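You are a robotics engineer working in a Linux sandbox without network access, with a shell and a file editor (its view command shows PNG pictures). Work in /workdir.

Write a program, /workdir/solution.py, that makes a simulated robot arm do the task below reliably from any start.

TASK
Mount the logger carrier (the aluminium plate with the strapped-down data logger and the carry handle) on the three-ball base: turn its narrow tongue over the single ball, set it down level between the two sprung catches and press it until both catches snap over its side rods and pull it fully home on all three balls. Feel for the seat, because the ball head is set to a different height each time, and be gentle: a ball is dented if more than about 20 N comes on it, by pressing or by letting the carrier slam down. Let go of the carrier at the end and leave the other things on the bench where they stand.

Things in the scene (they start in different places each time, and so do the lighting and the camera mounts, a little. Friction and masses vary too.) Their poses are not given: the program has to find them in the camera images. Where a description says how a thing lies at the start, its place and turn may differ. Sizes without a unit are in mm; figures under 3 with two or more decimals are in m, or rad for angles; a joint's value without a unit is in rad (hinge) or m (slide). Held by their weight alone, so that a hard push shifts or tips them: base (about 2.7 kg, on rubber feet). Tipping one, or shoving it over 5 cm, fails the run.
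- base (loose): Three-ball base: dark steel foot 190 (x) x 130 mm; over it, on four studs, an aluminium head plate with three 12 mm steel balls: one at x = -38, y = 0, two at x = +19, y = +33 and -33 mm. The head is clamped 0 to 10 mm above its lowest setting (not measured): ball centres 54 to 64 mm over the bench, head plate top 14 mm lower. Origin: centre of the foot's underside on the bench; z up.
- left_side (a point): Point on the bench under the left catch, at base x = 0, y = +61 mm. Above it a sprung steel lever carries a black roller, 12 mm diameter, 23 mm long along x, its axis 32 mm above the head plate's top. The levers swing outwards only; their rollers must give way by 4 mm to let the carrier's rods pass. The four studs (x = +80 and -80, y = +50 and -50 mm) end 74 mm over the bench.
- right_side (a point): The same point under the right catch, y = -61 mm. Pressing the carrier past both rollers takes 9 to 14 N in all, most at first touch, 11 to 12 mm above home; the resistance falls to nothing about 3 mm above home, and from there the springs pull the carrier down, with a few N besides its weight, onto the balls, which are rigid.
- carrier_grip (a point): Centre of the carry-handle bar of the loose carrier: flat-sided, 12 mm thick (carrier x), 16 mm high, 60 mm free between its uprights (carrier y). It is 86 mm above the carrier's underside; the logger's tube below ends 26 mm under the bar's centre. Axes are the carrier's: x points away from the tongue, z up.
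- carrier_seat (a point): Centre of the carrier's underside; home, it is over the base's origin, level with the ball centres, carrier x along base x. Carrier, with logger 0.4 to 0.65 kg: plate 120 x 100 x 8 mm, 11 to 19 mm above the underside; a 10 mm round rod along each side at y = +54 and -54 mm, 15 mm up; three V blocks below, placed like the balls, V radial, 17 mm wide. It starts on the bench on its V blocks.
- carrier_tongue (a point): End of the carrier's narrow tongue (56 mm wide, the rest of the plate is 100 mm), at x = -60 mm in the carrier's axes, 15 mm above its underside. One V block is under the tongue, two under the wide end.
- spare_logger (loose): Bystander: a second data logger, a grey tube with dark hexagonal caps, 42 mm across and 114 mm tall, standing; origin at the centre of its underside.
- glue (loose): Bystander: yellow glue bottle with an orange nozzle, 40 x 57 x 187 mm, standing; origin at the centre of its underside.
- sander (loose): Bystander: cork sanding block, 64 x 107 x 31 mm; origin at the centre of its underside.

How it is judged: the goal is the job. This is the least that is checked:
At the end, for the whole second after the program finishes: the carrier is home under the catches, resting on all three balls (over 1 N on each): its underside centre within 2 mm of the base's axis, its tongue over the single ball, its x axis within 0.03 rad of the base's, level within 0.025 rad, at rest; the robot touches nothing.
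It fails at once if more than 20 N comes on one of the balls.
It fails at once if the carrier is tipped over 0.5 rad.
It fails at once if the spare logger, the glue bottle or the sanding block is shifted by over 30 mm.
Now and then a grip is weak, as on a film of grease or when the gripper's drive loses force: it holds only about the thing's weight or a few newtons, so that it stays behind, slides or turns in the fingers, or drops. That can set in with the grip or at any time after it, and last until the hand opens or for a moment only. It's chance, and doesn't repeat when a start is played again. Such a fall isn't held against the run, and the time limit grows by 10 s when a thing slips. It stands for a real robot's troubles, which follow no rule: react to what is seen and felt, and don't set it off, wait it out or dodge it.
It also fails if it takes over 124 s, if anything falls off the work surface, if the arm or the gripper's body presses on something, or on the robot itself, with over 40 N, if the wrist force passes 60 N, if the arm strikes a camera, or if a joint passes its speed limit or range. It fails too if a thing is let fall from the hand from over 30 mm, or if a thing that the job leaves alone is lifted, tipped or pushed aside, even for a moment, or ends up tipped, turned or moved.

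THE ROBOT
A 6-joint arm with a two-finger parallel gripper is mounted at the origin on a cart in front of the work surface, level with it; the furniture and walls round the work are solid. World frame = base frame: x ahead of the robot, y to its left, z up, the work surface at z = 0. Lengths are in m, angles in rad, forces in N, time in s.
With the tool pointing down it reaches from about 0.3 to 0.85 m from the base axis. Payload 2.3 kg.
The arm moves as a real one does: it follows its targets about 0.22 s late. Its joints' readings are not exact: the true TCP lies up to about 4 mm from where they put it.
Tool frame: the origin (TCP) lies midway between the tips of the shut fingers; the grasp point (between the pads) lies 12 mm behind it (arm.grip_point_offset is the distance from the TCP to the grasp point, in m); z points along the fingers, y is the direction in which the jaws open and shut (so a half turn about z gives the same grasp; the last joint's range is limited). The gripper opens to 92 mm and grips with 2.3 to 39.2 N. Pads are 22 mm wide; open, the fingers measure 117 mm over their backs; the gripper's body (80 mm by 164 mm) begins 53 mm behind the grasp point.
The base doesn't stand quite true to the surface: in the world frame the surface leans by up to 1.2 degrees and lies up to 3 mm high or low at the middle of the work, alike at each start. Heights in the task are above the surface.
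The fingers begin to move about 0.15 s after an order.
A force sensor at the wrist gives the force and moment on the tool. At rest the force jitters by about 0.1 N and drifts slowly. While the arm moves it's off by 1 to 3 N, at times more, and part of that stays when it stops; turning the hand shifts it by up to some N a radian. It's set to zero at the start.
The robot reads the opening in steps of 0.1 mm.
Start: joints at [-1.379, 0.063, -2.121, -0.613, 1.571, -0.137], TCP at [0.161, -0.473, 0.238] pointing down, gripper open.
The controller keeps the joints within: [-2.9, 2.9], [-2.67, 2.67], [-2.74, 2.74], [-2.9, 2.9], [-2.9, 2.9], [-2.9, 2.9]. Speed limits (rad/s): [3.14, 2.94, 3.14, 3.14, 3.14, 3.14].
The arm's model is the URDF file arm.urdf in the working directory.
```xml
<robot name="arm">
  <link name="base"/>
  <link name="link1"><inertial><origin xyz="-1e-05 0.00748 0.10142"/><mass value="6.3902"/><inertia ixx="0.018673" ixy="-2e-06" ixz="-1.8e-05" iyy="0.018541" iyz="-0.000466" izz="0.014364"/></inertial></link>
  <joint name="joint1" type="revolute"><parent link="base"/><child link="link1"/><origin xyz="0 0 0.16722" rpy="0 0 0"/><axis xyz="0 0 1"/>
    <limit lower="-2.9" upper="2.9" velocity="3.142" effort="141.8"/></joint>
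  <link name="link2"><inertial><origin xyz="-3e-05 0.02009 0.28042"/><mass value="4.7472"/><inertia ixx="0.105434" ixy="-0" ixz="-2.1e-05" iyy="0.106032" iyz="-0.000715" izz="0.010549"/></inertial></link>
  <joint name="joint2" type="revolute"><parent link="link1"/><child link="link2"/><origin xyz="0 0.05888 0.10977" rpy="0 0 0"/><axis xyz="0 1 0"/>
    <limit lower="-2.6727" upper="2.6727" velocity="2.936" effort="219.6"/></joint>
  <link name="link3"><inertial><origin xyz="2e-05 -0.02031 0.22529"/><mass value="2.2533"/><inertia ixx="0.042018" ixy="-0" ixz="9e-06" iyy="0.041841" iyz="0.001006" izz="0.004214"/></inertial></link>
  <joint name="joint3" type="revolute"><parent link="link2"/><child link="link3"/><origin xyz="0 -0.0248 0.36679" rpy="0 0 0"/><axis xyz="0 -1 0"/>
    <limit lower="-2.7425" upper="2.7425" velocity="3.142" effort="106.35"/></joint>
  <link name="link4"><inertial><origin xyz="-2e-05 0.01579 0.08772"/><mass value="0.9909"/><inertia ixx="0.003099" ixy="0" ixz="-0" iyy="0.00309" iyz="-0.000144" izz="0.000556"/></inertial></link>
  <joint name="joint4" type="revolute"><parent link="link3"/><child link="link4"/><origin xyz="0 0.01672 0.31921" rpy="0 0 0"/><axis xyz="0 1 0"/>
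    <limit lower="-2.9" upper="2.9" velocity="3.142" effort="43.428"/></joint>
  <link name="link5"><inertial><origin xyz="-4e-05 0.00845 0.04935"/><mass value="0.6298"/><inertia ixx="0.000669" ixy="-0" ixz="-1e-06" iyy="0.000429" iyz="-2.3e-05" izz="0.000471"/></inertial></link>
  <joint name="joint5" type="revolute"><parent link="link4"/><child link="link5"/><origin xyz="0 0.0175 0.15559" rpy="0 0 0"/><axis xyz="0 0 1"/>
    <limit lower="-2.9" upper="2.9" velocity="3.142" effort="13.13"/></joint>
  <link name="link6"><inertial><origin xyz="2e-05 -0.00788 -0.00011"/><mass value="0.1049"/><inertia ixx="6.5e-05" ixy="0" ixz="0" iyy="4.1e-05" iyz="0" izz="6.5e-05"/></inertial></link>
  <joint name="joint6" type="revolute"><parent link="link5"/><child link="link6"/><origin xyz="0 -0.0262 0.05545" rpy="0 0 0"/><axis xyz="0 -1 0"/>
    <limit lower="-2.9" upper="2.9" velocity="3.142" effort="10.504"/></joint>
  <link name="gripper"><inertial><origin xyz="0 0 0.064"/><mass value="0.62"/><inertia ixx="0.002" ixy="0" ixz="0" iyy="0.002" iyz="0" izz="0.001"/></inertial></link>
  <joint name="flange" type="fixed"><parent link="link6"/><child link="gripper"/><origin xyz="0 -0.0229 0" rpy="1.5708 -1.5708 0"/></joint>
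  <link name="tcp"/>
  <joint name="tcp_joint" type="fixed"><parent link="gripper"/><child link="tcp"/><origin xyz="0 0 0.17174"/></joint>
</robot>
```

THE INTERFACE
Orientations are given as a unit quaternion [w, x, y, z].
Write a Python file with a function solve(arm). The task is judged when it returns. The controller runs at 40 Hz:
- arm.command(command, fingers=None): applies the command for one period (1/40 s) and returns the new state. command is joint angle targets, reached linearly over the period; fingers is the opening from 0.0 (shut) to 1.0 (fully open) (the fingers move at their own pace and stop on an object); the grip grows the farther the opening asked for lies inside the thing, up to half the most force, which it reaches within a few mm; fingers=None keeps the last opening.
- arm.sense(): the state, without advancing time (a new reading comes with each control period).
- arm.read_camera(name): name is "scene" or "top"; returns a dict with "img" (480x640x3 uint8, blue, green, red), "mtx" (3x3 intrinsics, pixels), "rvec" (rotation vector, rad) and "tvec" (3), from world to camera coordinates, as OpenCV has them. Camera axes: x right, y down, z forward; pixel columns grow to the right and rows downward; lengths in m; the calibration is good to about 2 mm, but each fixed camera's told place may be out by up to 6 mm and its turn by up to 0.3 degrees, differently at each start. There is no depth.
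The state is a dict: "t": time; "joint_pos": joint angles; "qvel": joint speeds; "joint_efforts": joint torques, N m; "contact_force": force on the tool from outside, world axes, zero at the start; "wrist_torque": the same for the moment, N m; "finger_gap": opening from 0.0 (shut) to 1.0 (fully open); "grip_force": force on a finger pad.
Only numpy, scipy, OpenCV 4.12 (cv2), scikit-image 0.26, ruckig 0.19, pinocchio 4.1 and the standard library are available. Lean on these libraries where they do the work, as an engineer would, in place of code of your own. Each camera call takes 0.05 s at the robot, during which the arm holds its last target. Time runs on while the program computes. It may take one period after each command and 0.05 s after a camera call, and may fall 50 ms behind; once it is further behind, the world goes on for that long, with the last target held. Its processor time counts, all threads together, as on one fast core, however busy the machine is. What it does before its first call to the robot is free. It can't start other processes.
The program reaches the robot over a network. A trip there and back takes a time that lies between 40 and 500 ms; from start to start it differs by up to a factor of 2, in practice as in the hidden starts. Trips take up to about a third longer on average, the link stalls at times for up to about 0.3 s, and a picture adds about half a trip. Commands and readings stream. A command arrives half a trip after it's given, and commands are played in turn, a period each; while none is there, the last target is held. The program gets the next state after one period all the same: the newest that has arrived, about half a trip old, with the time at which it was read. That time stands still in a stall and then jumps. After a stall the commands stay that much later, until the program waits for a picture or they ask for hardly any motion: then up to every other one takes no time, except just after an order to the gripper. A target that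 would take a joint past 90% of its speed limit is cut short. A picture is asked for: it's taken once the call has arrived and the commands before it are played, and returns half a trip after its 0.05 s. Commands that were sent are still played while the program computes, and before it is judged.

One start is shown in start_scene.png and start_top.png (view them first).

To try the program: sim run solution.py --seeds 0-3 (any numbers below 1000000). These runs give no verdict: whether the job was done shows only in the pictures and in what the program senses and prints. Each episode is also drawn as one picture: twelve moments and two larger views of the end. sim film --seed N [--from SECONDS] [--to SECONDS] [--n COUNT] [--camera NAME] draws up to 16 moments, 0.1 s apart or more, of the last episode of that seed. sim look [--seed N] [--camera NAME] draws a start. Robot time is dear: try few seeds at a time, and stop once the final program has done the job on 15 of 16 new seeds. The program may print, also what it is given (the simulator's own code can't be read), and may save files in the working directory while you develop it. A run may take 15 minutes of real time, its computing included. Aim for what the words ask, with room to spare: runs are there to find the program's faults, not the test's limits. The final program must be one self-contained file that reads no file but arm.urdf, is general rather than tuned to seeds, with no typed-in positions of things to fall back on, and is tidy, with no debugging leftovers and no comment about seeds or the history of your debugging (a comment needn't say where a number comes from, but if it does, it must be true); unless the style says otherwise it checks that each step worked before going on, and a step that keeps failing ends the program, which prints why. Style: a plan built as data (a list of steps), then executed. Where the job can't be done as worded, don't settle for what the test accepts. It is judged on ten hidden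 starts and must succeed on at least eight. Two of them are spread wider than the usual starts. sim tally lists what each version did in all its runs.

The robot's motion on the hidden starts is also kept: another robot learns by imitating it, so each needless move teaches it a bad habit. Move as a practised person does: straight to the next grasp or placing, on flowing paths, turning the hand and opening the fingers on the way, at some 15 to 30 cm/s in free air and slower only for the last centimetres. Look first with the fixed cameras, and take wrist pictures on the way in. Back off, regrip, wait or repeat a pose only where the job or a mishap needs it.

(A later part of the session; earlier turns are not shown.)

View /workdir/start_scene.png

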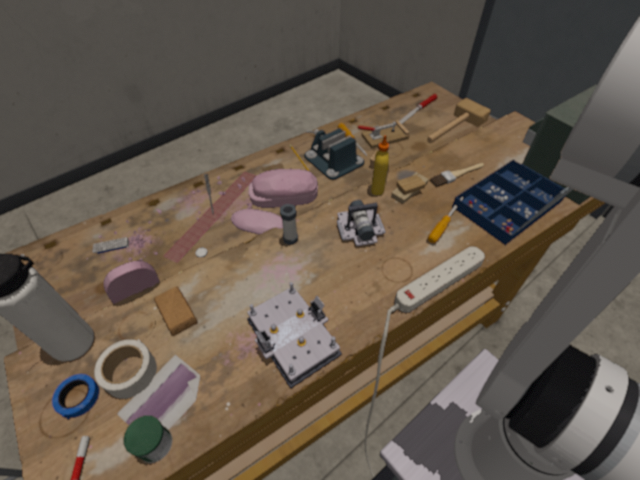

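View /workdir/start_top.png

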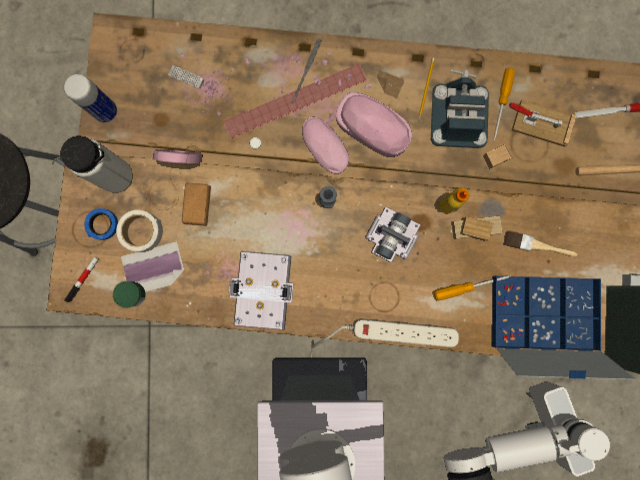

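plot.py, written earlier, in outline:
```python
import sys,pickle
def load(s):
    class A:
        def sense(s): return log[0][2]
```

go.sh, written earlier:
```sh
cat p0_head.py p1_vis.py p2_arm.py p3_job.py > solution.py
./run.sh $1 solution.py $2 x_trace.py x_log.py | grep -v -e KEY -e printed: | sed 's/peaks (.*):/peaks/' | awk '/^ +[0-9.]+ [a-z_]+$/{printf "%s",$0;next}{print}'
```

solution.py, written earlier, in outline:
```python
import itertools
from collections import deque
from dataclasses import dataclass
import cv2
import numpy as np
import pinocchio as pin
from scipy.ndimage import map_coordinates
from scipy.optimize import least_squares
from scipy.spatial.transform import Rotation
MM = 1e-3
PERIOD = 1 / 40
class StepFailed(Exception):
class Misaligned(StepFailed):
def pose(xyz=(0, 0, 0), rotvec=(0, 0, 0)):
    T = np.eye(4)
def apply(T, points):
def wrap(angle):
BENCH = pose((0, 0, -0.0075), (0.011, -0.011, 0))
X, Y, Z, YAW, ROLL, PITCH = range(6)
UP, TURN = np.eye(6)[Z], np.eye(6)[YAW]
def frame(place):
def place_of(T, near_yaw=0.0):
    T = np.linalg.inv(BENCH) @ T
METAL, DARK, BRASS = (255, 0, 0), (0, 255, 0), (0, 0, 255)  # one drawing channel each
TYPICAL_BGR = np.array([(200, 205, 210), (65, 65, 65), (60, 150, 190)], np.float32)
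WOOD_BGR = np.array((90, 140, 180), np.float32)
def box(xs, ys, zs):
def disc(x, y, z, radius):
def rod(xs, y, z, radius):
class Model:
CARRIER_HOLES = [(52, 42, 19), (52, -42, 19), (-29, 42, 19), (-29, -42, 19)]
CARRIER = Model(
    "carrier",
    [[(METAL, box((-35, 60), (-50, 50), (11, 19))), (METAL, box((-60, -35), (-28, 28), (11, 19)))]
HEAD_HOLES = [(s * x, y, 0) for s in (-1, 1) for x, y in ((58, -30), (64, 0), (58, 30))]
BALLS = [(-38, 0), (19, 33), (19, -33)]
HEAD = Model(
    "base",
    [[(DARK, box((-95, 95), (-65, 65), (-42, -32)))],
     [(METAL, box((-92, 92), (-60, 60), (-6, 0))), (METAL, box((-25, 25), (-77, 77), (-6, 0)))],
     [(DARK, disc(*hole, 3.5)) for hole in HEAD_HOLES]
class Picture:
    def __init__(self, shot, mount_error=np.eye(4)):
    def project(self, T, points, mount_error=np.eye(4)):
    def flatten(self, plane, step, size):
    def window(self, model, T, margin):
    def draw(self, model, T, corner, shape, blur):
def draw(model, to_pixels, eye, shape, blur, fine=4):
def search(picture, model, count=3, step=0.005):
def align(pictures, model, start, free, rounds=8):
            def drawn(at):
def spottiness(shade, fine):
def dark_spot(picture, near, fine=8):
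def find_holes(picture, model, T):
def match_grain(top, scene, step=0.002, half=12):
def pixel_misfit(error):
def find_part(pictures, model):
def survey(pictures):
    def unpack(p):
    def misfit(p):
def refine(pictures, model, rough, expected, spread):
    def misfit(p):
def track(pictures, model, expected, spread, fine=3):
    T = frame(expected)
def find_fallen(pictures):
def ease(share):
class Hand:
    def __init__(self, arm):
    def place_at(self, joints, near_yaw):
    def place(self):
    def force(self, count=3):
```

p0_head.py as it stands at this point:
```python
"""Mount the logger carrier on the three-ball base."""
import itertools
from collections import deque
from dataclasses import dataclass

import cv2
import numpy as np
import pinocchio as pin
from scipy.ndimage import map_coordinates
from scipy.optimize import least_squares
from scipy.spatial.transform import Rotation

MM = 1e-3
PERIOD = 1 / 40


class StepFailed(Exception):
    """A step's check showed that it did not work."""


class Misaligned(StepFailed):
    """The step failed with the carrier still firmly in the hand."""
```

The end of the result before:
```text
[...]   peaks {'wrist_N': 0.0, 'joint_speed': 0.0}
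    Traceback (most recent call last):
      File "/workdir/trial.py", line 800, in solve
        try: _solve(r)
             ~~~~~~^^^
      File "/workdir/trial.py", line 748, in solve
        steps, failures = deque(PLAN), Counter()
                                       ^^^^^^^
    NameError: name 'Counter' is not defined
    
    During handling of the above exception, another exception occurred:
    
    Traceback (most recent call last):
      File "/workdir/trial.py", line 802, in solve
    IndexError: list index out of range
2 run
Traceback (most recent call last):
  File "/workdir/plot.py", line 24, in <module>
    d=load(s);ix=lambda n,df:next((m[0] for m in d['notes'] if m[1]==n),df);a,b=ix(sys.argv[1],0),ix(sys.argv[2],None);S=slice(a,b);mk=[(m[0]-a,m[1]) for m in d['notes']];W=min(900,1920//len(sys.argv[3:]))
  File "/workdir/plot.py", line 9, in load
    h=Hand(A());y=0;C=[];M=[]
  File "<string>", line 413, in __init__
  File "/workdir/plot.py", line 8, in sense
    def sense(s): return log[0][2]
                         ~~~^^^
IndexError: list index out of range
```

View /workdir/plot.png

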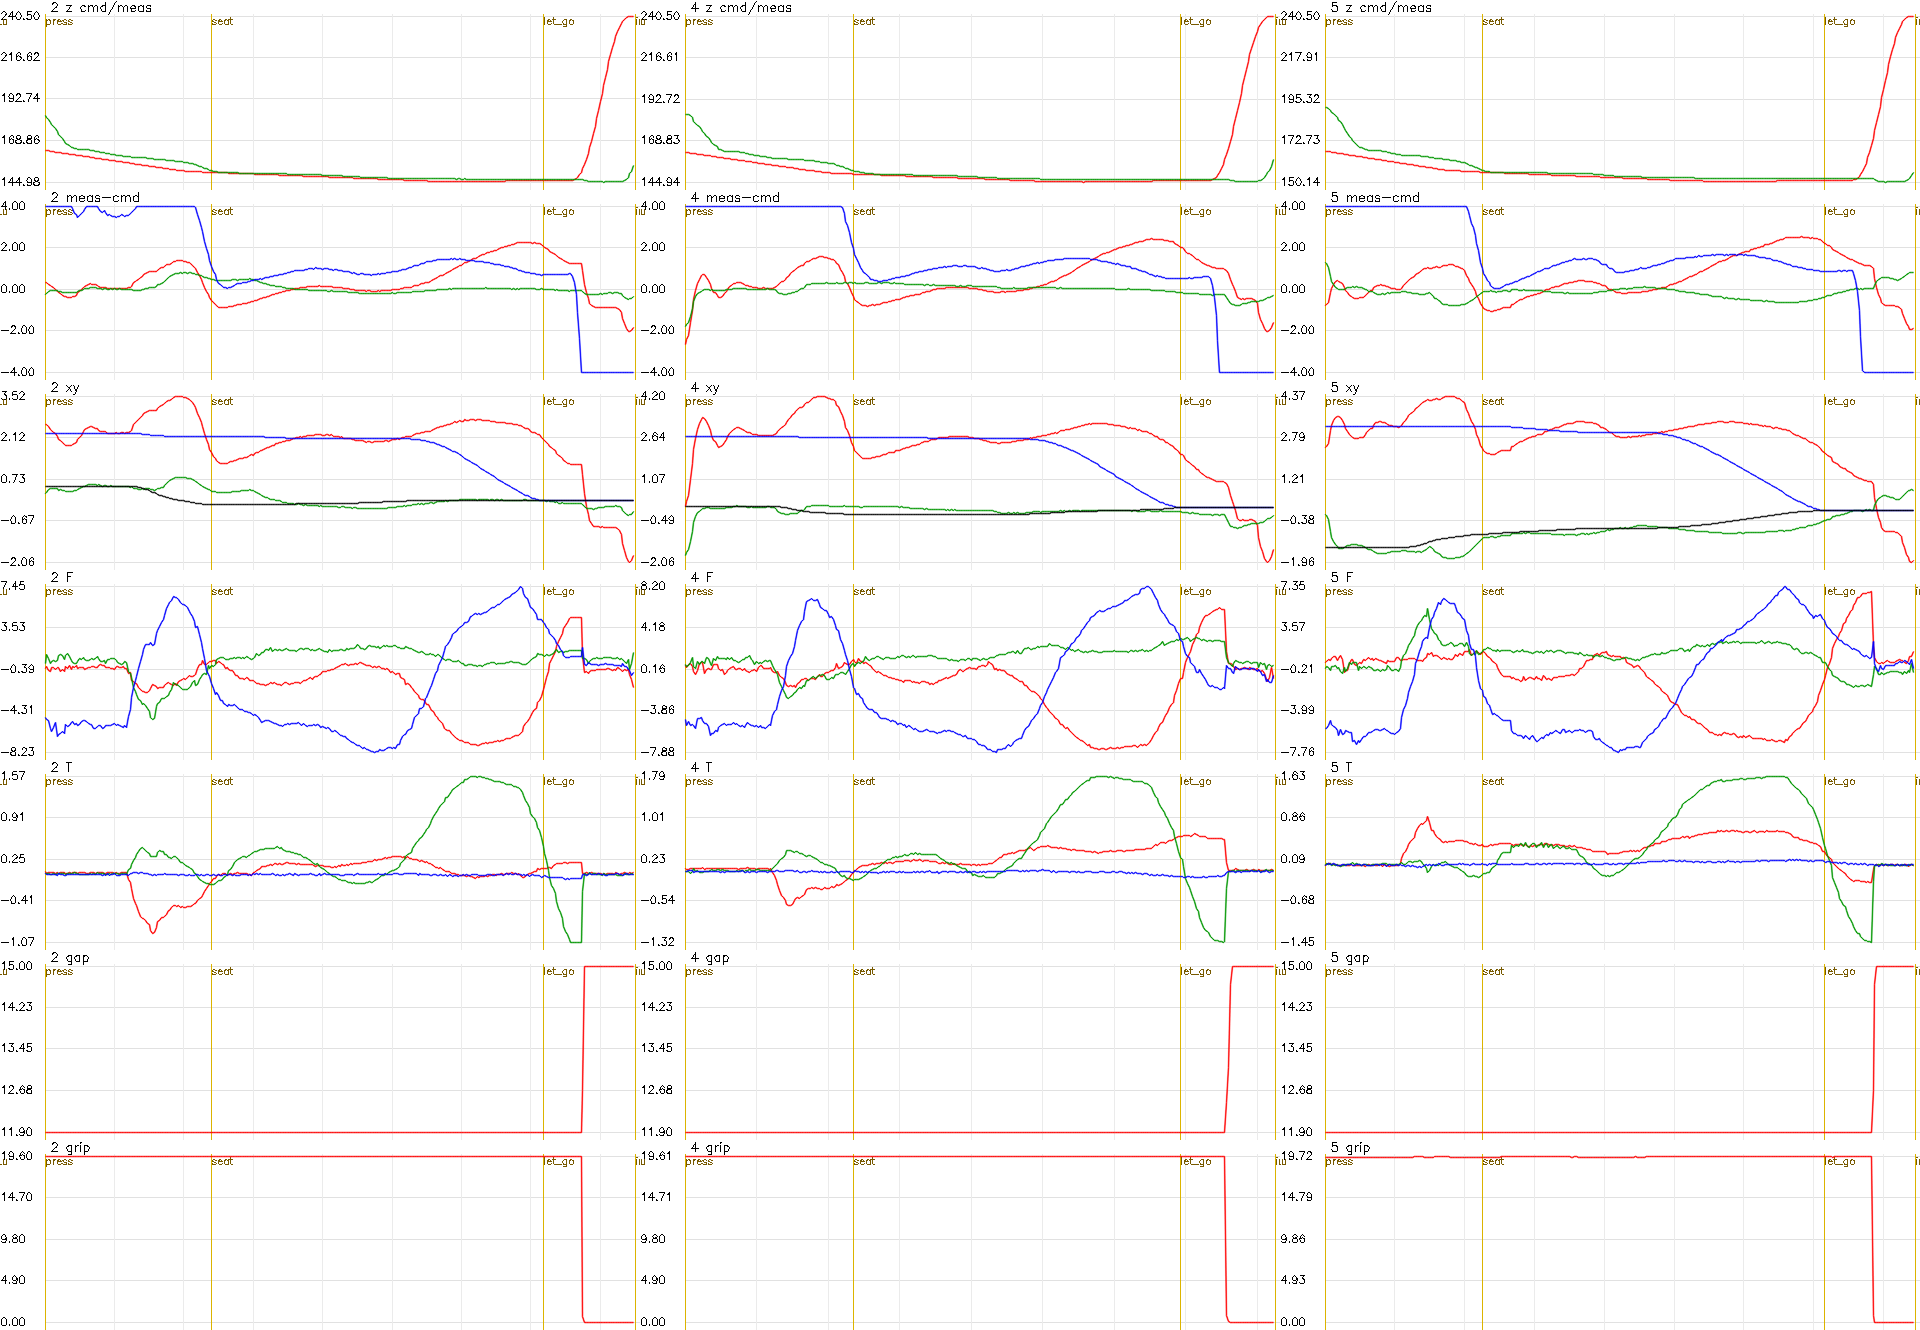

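```bash
cd /workdir; sed -i 's/import deque/import Counter, deque/' p0_head.py; rm plot.png; bash go.sh 3; bash go.sh 6-7 x_aim.py;  python3 plot.py press b 3 6 7
```

View /workdir/plot.png

```text
seed 3: ran (25.16 s, 0.96 s of it while the program computed)
  peaks {'wrist_N': 12.59, 'joint_speed': 0.67}
    0.00 locate    2.05 reach [518.9 -71.9  42.5  56.8   0.    0. ] [ 482.7  212.7    0.  2982.     0.     0. ]
    6.12 grip    7.11 carry    11.40 line_up       track carrier 0.0007 [-1.4 -4.7 -0.  -0.4 -0.3 -2.3] 6
    13.72 press    16.23 seat       seat: touch-based -0.5 felt -0.4 [-2.7  1.1  6. ] w [0.6 0.7 5.1]
    20.77 let_go    22.35 inspect       track carrier 0.001 [-0.5 -0.3 -0.7 -3.  -2.9 -1. ] 4
    The carrier is mounted.
seed 3 drawn, picture: /workdir/pics/film_22_3.png
1 run
seed 6: ran (65.36 s, 0.97 s of it while the program computed)
  peaks {'wrist_N': 21.89, 'joint_speed': 0.26}
    0.00 locate    2.19 reach [506.3 252.4  42.6 -85.8   0.    0. ] [  559.2  -134.6     0.  -1346.1     0.      0. ]
    5.27 grip    6.34 carry    9.15 line_up       INJECT [ 3. -3.  0.  0.  0.  0.]
       track carrier 0.0007 [ 5.1 -6.6  0.6 -1.9  0.6  1.4] 5
    11.61 press    Could not press it past the catches: the carrier does not pass the catches.
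    21.60 lift_clear       track base 0.0001 [0.  0.5 0.  4.5 0.  0. ] 4
    24.27 line_up       INJECT [ 3. -3.  0.  0.  0.  0.]
       track carrier 0.0007 [ 5.6  0.5 -0.4 -3.7  1.2 -0.3] 3
       INJECT [ 3. -3.  0.  0.  0.  0.]
       track carrier 0.006 [  6.3   1.5   6.4 -12.7  61.1  -1.3] 4
    26.73 press    34.84 seat    Could not seat it on the balls: the carrier stops short of its seat.
    44.86 lift_clear       track base 0.0001 [ 0.  -0.3  0.  -4.5  0.   0. ] 4
    47.58 line_up       INJECT [ 3. -3.  0.  0.  0.  0.]
       track carrier 0.0007 [ 6.3  2.3 -0.3  0.3  1.  -0.6] 2
       INJECT [ 3. -3.  0.  0.  0.  0.]
       track carrier 0.006 [ 6.7  3.2  7.9  0.5 62.9 -1.8] 4
    50.02 press    Could not press it past the catches: the carrier is jammed.
    55.58 lift_clear       track base 0.0001 [-0.   0.   0.  -2.1  0.   0. ] 4
    58.26 line_up       INJECT [ 3. -3.  0.  0.  0.  0.]
       track carrier 0.0007 [ 6.6  3.9 -0.3  1.5  0.8 -0.8] 2
       INJECT [ 3. -3.  0.  0.  0.  0.]
       track carrier 0.006 [ 6.8  4.1 10.   2.4 52.7 -7.1] 4
    60.73 press    Could not press it past the catches: the carrier is jammed.
    Giving up: out of tries or time.
seed 7: ran (37.91 s, 0.9 s of it while the program computed)
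  peaks {'wrist_N': 22.24, 'joint_speed': 0.38}
    0.00 locate    1.80 reach [ 502.6 -138.5   46.  -192.2    0.     0. ] [ 526.9  300.9    0.  1422.8    0.     0. ]
    6.30 grip    7.25 carry    10.26 line_up       INJECT [-3.  3. -0. -0. -0. -0.]
       track carrier 0.0007 [-6.2  2.9  0.8 -5.8  2.4 -1.1] 4
    12.30 press    Could not press it past the catches: the carrier does not pass the catches.
    22.30 lift_clear       track base 0.0001 [ 0.4 -0.2 -0.   2.5 -0.  -0. ] 6
    24.57 line_up       INJECT [-3.  3. -0. -0. -0. -0.]
       track carrier 0.0007 [-7.6 -1.7 -0.8 -1.9 -2.3  0.8] 4
    26.60 press    Could not press it past the catches: the carrier is jammed.
    29.27 lift_clear       track base 0.0001 [-0.   0.3 -0.   2.5  0.  -0. ] 6
    31.55 line_up       INJECT [-3.  3. -0. -0. -0. -0.]
       track carrier 0.0007 [-7.5 -2.4 -0.8 -2.3 -2.4  0.6] 4
    33.59 press    Could not press it past the catches: the carrier is jammed.
    Giving up: out of tries or time.
seed 6 drawn, picture: /workdir/pics/film_24_6.png
seed 7 drawn, picture: /workdir/pics/film_24_7.png
2 run
```

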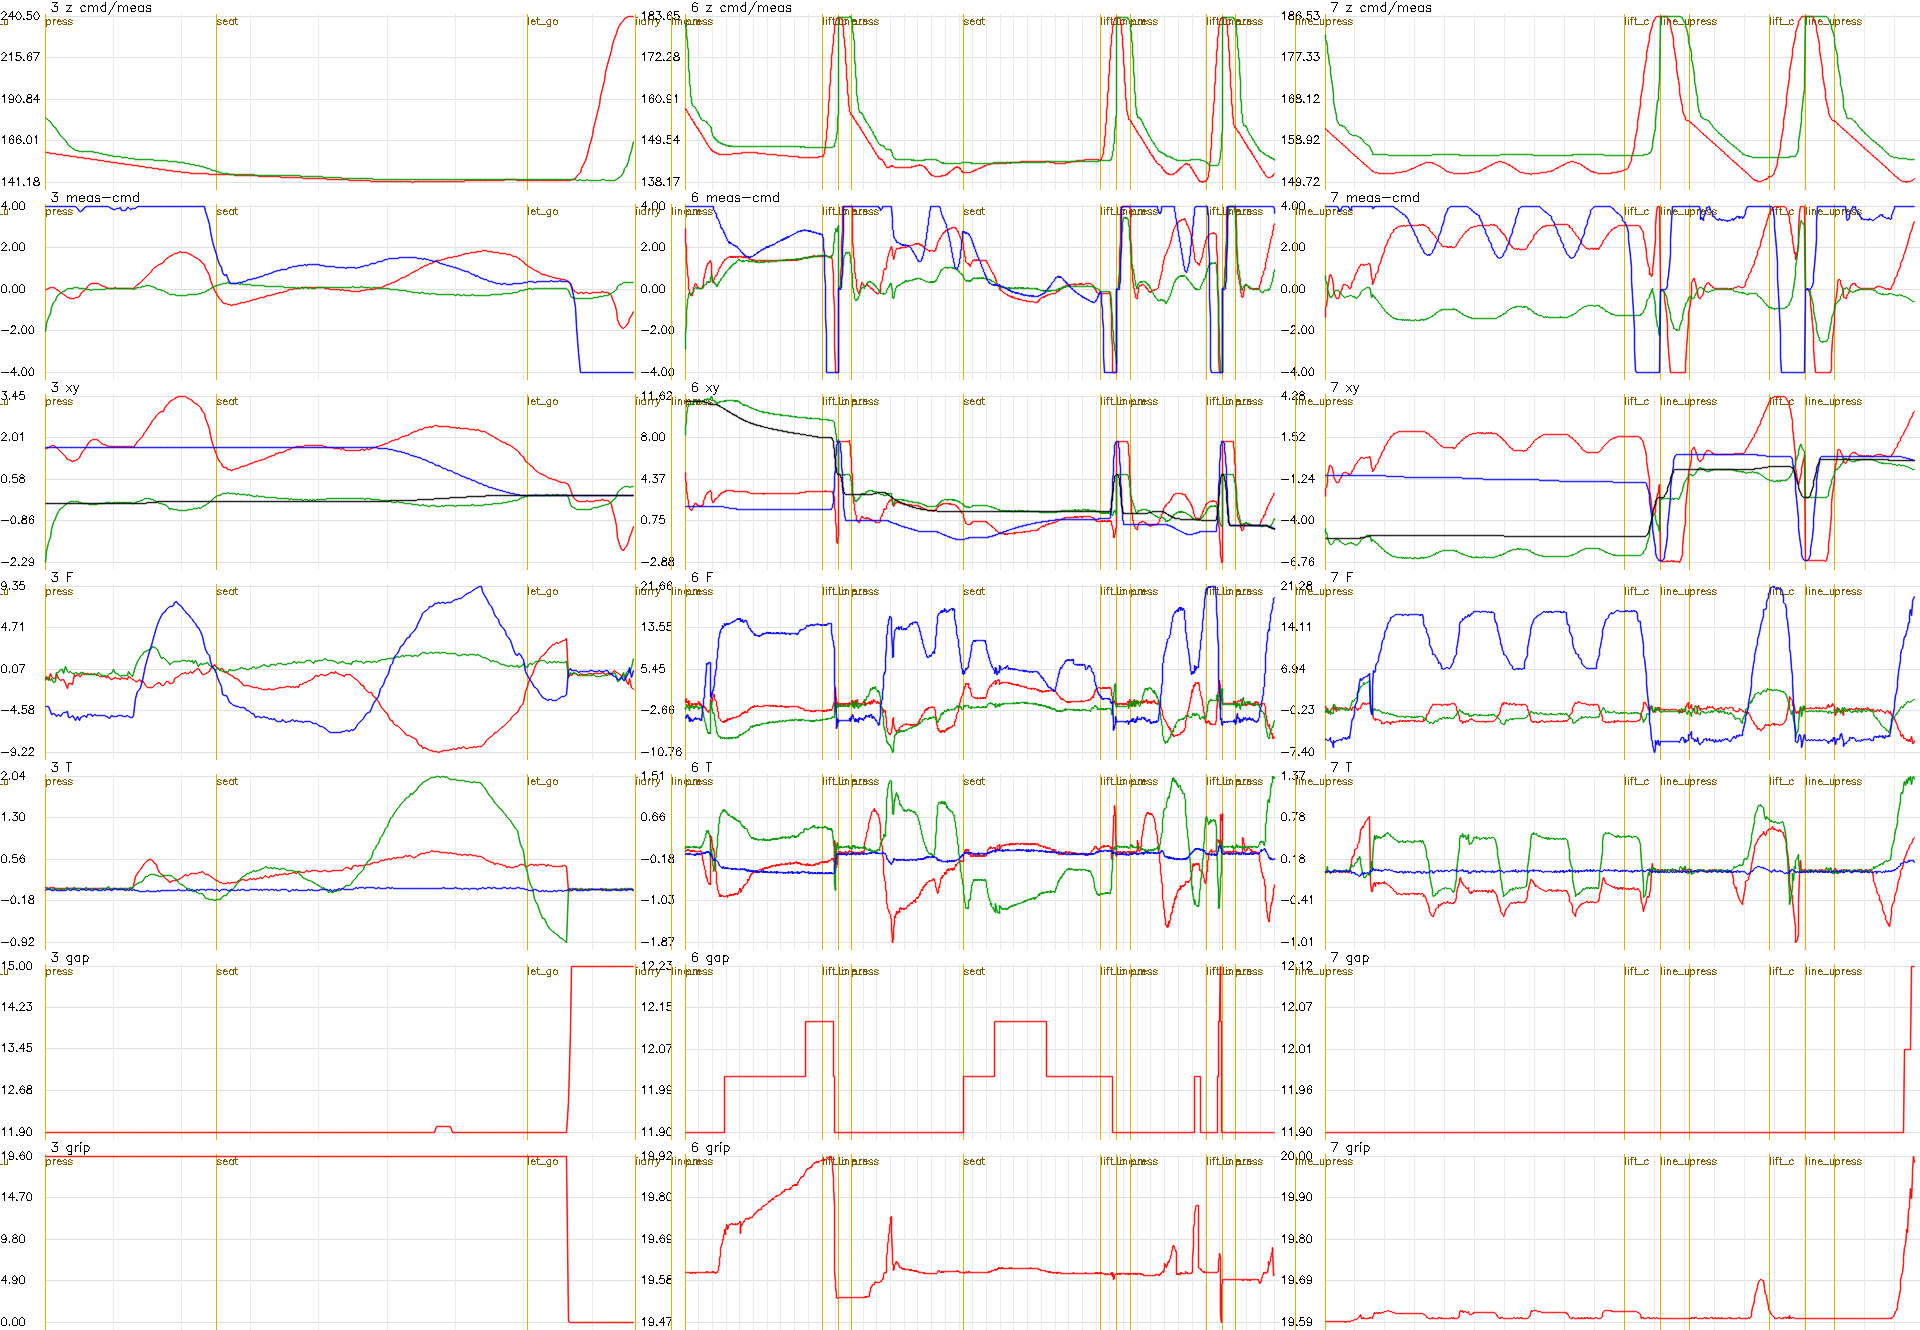

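```bash
cd /workdir; cat > t5.py <<'E'
from plot import *
import solution as S
for s in sys.argv[1:]:
    d=load(s);P=d['pics'];mo,head,car=S.survey([S.Picture(p[2]) for p in P[:2]]);Rm=frame(head)[:3,:3]
    pp={n:S.Picture(p,mo[n=='scene']) for n,i,p in P[2:4]};w=head+(.048 if s in '01' else .054)*UP
    print('seed',s,'radial-base angle',round(np.arctan2(head[1],head[0])-head[3],2))
    r,n=S.track(list(pp.values()),S.CARRIER,w,S.IN_HAND);print(' both',(r-w)*1e3,n)
    for k,p in pp.items(): f,n=S.refine([p],S.CARRIER,r,w,S.IN_HAND);print(' ',k,(f-w)*1e3,n)
    i=P[2][1];print('  after pics meas-cmd',d['M'][i]-d['C'][i-1]);F0=d['F'][i:i+3].mean(0);T0=d['T'][i:i+3].mean(0)
    if s in '01':continue
    a=[m[0] for m in d['notes'] if m[1]=='press'][0]
    for j in range(a+36,a+(250 if s in '3' else 120),7):
        F=(d['F'][j]-F0)@Rm;T=(d['T'][j]-T0)@Rm
        print('   ',round(d['M'][j,2]-head[2]*1e3-100,1),((d['M'][j,:3]-d['C'][a,:3])*[1,1,0]@Rm)[:2],F,T+np.cross([0,0,.16],F))
E
python3 t5.py 0 1 2 3 4 5 6 7
```

```text
seed 0 radial-base angle 0.65
 both [-1.38 -9.95  0.83 -1.53  0.09  2.22] 4
  scene [ -0.12 -10.50   0.07  -0.19   0.37   0.18] 2
  top [-1.70 -9.71 -0.03 -0.66 -0.42  0.44] 3
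  after pics meas-cmd [ 0.01 -0.01  0.03 -0.01  0.03 -0.05]
seed 1 radial-base angle -0.51
 both [-0.36 -0.65  0.53 -1.70  1.96 -0.36] 3
  scene [ 0.57 -1.31 -0.01 -0.49 -0.00 -0.05] 2
  top [-1.11 -0.91 -0.00  0.03  0.00 -0.02] 1
  after pics meas-cmd [ 0.00  0.00 -0.01 -0.01  0.02 -0.00]
seed 2 radial-base angle 0.71
 both [ 0.50 -1.84  0.52 -3.67 -0.14  1.61] 3
  top [-0.99 -2.30 -0.01  1.16  0.06 -0.12] 2
  scene [ 1.53 -1.45  0.09  0.39 -0.06  0.21] 2
  after pics meas-cmd [ 0.00 -0.01  0.05 -0.04  0.03 -0.03]
    13.9 [0.02 0.00] [0.30 0.09 0.22] [-0.01  0.04  0.01]
    12.9 [0.01 0.01] [ 0.42 -0.27  0.20] [ 0.05  0.06 -0.01]
    12.0 [0.11 0.01] [-0.35 -1.85  2.85] [0.02 0.02 0.02]
    11.7 [0.67 0.09] [-0.62 -4.40  7.43] [-0.10  0.08  0.03]
    10.7 [0.78 0.10] [-0.09 -4.56  8.96] [-0.18  0.00 -0.00]
    10.1 [1.02 0.48] [-0.07 -3.37 11.72] [-0.10  0.06 -0.00]
    9.3 [1.13 0.65] [-0.01 -2.61 11.83] [-0.16  0.02 -0.00]
    8.1 [0.95 0.51] [ 0.16 -2.04 10.50] [-0.19 -0.06 -0.02]
    5.6 [ 0.01 -0.04] [ 0.97 -1.03  6.58] [-0.08 -0.07 -0.01]
    3.5 [-0.80 -0.46] [0.66 0.29 3.27] [-0.06 -0.04 -0.02]
    2.9 [-0.85 -0.48] [0.12 0.05 2.17] [-0.04  0.06 -0.00]
    2.8 [-0.75 -0.39] [-0.75 -0.11  1.75] [-0.06  0.12 -0.00]
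seed 3 radial-base angle -0.19
 both [-1.37 -4.72 -0.00 -0.42 -0.34 -2.30] 6
  top [-1.36 -4.69  0.02 -1.27 -0.28 -0.01] 4
  scene [-1.88 -4.42  0.10  0.61  0.34 -2.45] 2
  after pics meas-cmd [ 0.02 -0.00  0.07  0.04 -0.10 -0.11]
    14.9 [0.07 0.01] [-0.26 -0.24 -0.01] [ 0.05 -0.04 -0.00]
    13.8 [0.03 0.03] [-0.41  0.02  0.05] [-0.01 -0.07  0.00]
    12.7 [0.02 0.01] [-0.28  0.02 -0.12] [-0.00 -0.03 -0.01]
    12.1 [0.40 0.08] [-0.39  2.30  3.92] [ 0.03  0.04 -0.04]
    11.8 [1.02 0.04] [-0.84  3.20  9.09] [-0.04  0.08 -0.04]
    11.3 [ 1.45 -0.18] [-0.52  1.69 11.96] [-0.08  0.14 -0.03]
    10.6 [ 1.75 -0.34] [ 0.07  1.62 12.50] [-0.08  0.11 -0.01]
    9.4 [ 1.65 -0.30] [ 0.62  1.58 10.98] [ 0.02  0.06 -0.02]
    7.8 [ 1.24 -0.19] [0.28 1.22 8.85] [ 0.10 -0.06 -0.00]
    5.2 [-0.05  0.19] [1.29 0.49 5.17] [ 0.08 -0.02 -0.02]
    3.7 [-0.68  0.37] [0.39 0.33 2.35] [ 0.03 -0.07 -0.01]
    3.0 [-0.69  0.37] [-0.43  0.59  1.02] [ 0.06  0.03 -0.01]
    2.9 [-0.54  0.31] [-1.17  0.73  0.41] [ 0.08  0.09 -0.00]
    2.7 [-0.41  0.27] [-1.50  1.07 -0.10] [ 0.04  0.10 -0.02]
    2.6 [-0.26  0.22] [-1.48  1.25 -0.21] [ 0.05  0.13 -0.02]
    2.4 [-0.10  0.17] [-1.21  1.19 -0.67] [ 0.09  0.12 -0.01]
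    2.3 [0.05 0.12] [-1.28  1.53 -0.57] [ 0.09  0.08 -0.02]
    2.0 [0.06 0.12] [-0.53  1.63 -0.59] [ 0.05  0.04 -0.01]
    1.7 [0.07 0.12] [ 0.11  1.53 -1.14] [ 0.07  0.01 -0.01]
    1.3 [-0.02  0.17] [ 0.28  1.45 -1.83] [ 0.09 -0.02 -0.01]
    0.9 [-0.08  0.17] [ 0.08  1.24 -1.63] [0.19 0.05 0.00]
    0.6 [-0.09  0.17] [-0.53  1.52 -0.90] [0.17 0.12 0.02]
    0.5 [-0.04  0.16] [-1.83  1.52  0.44] [0.22 0.19 0.03]
    0.3 [0.07 0.10] [-3.46  1.91  3.22] [0.25 0.34 0.01]
    0.2 [0.24 0.03] [-5.26  2.30  6.38] [0.26 0.44 0.00]
    0.2 [ 0.41 -0.02] [-6.38  2.63  8.53] [ 0.26  0.54 -0.01]
    0.1 [ 0.57 -0.07] [-7.33  2.56 10.29] [ 0.28  0.57 -0.01]
    0.1 [ 0.71 -0.15] [-8.16  3.06 12.34] [ 0.28  0.62 -0.00]
    0.1 [ 0.74 -0.13] [-8.22  3.04 12.74] [ 0.27  0.64 -0.01]
    0.1 [ 0.69 -0.13] [-7.96  2.94 13.00] [ 0.27  0.63 -0.01]
    0.1 [ 0.65 -0.13] [-7.88  2.85 13.68] [ 0.26  0.62 -0.02]
seed 4 radial-base angle 0.49
 both [-5.78 -4.41  0.27 -5.04  1.10  0.76] 5
  top [-6.75 -5.02 -0.01  0.10  0.12 -0.03] 2
  scene [-5.04 -4.24 -0.13 -2.61  0.79  0.26] 3
  after pics meas-cmd [ 0.02 -0.00  0.04 -0.01 -0.01  0.09]
    15.1 [0.13 0.03] [-0.42  0.39  0.09] [-0.07 -0.05 -0.01]
    13.8 [0.04 0.01] [ 0.44 -0.13 -0.20] [0.03 0.07 0.00]
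    12.7 [ 0.08 -0.02] [ 0.00 -0.83  1.32] [-0.02  0.03  0.01]
    12.3 [ 0.60 -0.11] [-0.36 -3.77  5.76] [-0.14  0.11  0.02]
    11.9 [1.08 0.14] [-0.32 -2.70  9.68] [-0.19  0.09 -0.01]
    11.4 [1.33 0.45] [-0.28 -1.55 12.28] [-0.17  0.11  0.01]
    10.3 [1.42 0.48] [ 0.19 -1.29 11.12] [-0.16  0.03  0.00]
    8.8 [1.12 0.37] [ 1.02 -0.92  9.26] [-0.14  0.05  0.01]
    6.4 [0.03 0.03] [ 0.72 -0.49  5.42] [-0.04 -0.07 -0.00]
    4.4 [-0.79 -0.25] [0.84 0.24 2.61] [ 0.04  0.03 -0.00]
    3.6 [-0.77 -0.22] [-0.12  0.29  1.26] [ 0.02  0.04 -0.02]
    3.3 [-0.64 -0.17] [-0.70  0.17  0.59] [ 0.01  0.11 -0.01]
seed 5 radial-base angle -0.12
 both [-0.96  1.89  0.59  0.27  2.13  0.23] 4
  top [-1.19  2.08 -0.07  0.58  0.14  0.28] 2
  scene [ 0.09  0.72 -0.03 -0.62 -0.12  0.99] 2
  after pics meas-cmd [ 0.02 -0.02  0.05 -0.04  0.00  0.09]
    15.1 [ 0.13 -0.17] [-0.06  0.11 -0.18] [-0.04  0.00 -0.02]
    13.8 [ 0.01 -0.17] [-0.02 -0.09  0.04] [0.03 0.03 0.01]
    13.4 [ 0.57 -0.10] [-0.23  2.59  4.29] [ 0.03  0.08 -0.02]
    12.9 [0.98 0.02] [-0.50  4.71  8.11] [ 0.01  0.02 -0.02]
    12.0 [ 1.08 -0.03] [ 0.09  3.08 10.92] [ 0.02  0.10 -0.02]
    11.1 [ 1.22 -0.23] [-0.07  2.18 11.44] [0.06 0.05 0.00]
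    9.8 [ 1.03 -0.19] [ 0.24  2.33 10.19] [ 0.08  0.01 -0.01]
    7.5 [ 0.09 -0.00] [0.52 1.42 7.14] [ 0.17 -0.06  0.01]
    4.9 [-1.02  0.22] [0.36 1.71 2.79] [ 0.08 -0.05 -0.00]
    4.0 [-1.05  0.26] [-0.90  1.46  1.15] [ 0.12 -0.01  0.00]
    4.0 [-0.96  0.31] [-1.68  1.22  0.69] [0.14 0.02 0.00]
    4.0 [-0.63  0.44] [-2.10  1.24 -0.72] [ 0.08  0.10 -0.00]
seed 6 radial-base angle 0.55
 both [ 2.13 -3.63  0.60 -1.93  0.59  1.38] 5
  top [ 0.87 -4.40  0.03  3.57  0.56  0.18] 2
  scene [ 2.97 -3.57  0.05  1.18 -0.70  0.60] 3
  after pics meas-cmd [-0.00 -0.02 -0.01  0.03 -0.14 -0.03]
    14.8 [0.13 0.06] [ 0.01 -0.35  0.17] [0.02 0.01 0.01]
    13.5 [0.02 0.04] [-0.24 -0.47 -0.10] [ 0.05 -0.04 -0.01]
    12.5 [0.06 0.02] [-0.36 -1.00  1.40] [0.04 0.00 0.01]
    12.3 [0.67 0.25] [-0.21 -2.84  5.01] [0.09 0.10 0.02]
    11.9 [1.10 0.34] [-0.68 -4.82 10.90] [0.16 0.18 0.04]
    11.1 [1.26 0.31] [-0.70 -5.49 11.12] [0.16 0.11 0.04]
    9.3 [0.65 0.49] [ 0.43 -0.60  4.51] [ 0.33 -0.01 -0.02]
    7.6 [0.44 0.16] [ 2.07 -1.68  6.69] [ 0.27 -0.11 -0.12]
    7.0 [ 0.65 -0.00] [ 0.68 -4.64 10.50] [ 0.20 -0.09 -0.12]
    6.5 [0.93 0.05] [-1.89 -6.13 15.58] [ 0.08  0.09 -0.19]
    6.0 [1.12 0.12] [-2.64 -6.54 17.72] [ 0.06  0.19 -0.26]
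    5.8 [1.25 0.18] [-2.62 -6.36 18.16] [ 0.00  0.23 -0.28]
seed 7 radial-base angle -0.08
 both [-3.24 -0.12  0.76 -5.75  2.37 -1.08] 4
  top [-3.82  0.02 -0.02 -4.09 -0.06 -0.19] 2
  scene [-1.76 -1.18 -0.03 -3.34 -0.06 -0.93] 2
  after pics meas-cmd [ 0.04 -0.02  0.10  0.04  0.07  0.20]
    14.1 [ 0.26 -0.26] [-0.63  1.25  3.09] [-0.05  0.01 -0.02]
    13.9 [ 0.92 -0.24] [-0.83  2.39  6.93] [-0.06  0.06 -0.04]
    13.1 [1.16 0.21] [-0.09  4.62 10.60] [-0.10  0.08 -0.02]
    11.9 [1.13 0.41] [-0.06  5.09 10.95] [-0.07  0.08 -0.01]
    9.9 [ 0.24 -0.04] [-0.73 -0.30  9.49] [-0.24 -0.01  0.05]
    9.8 [ 1.01 -0.22] [-1.85 -0.07 13.83] [-0.23  0.15  0.03]
    9.7 [ 1.79 -0.40] [-2.38 -0.53 17.49] [-0.17  0.07  0.02]
    9.7 [ 2.49 -0.57] [-2.28 -0.70 20.29] [-0.17  0.12  0.03]
    9.6 [ 2.96 -0.68] [-2.05 -0.98 21.46] [-0.19  0.07  0.01]
    9.6 [ 3.10 -0.70] [-1.89 -1.07 21.73] [-0.21  0.03  0.01]
    9.6 [ 3.13 -0.73] [-1.84 -1.27 21.74] [-0.18  0.04  0.00]
    9.6 [ 3.14 -0.70] [-1.91 -1.22 21.73] [-0.20  0.04 -0.01]
```

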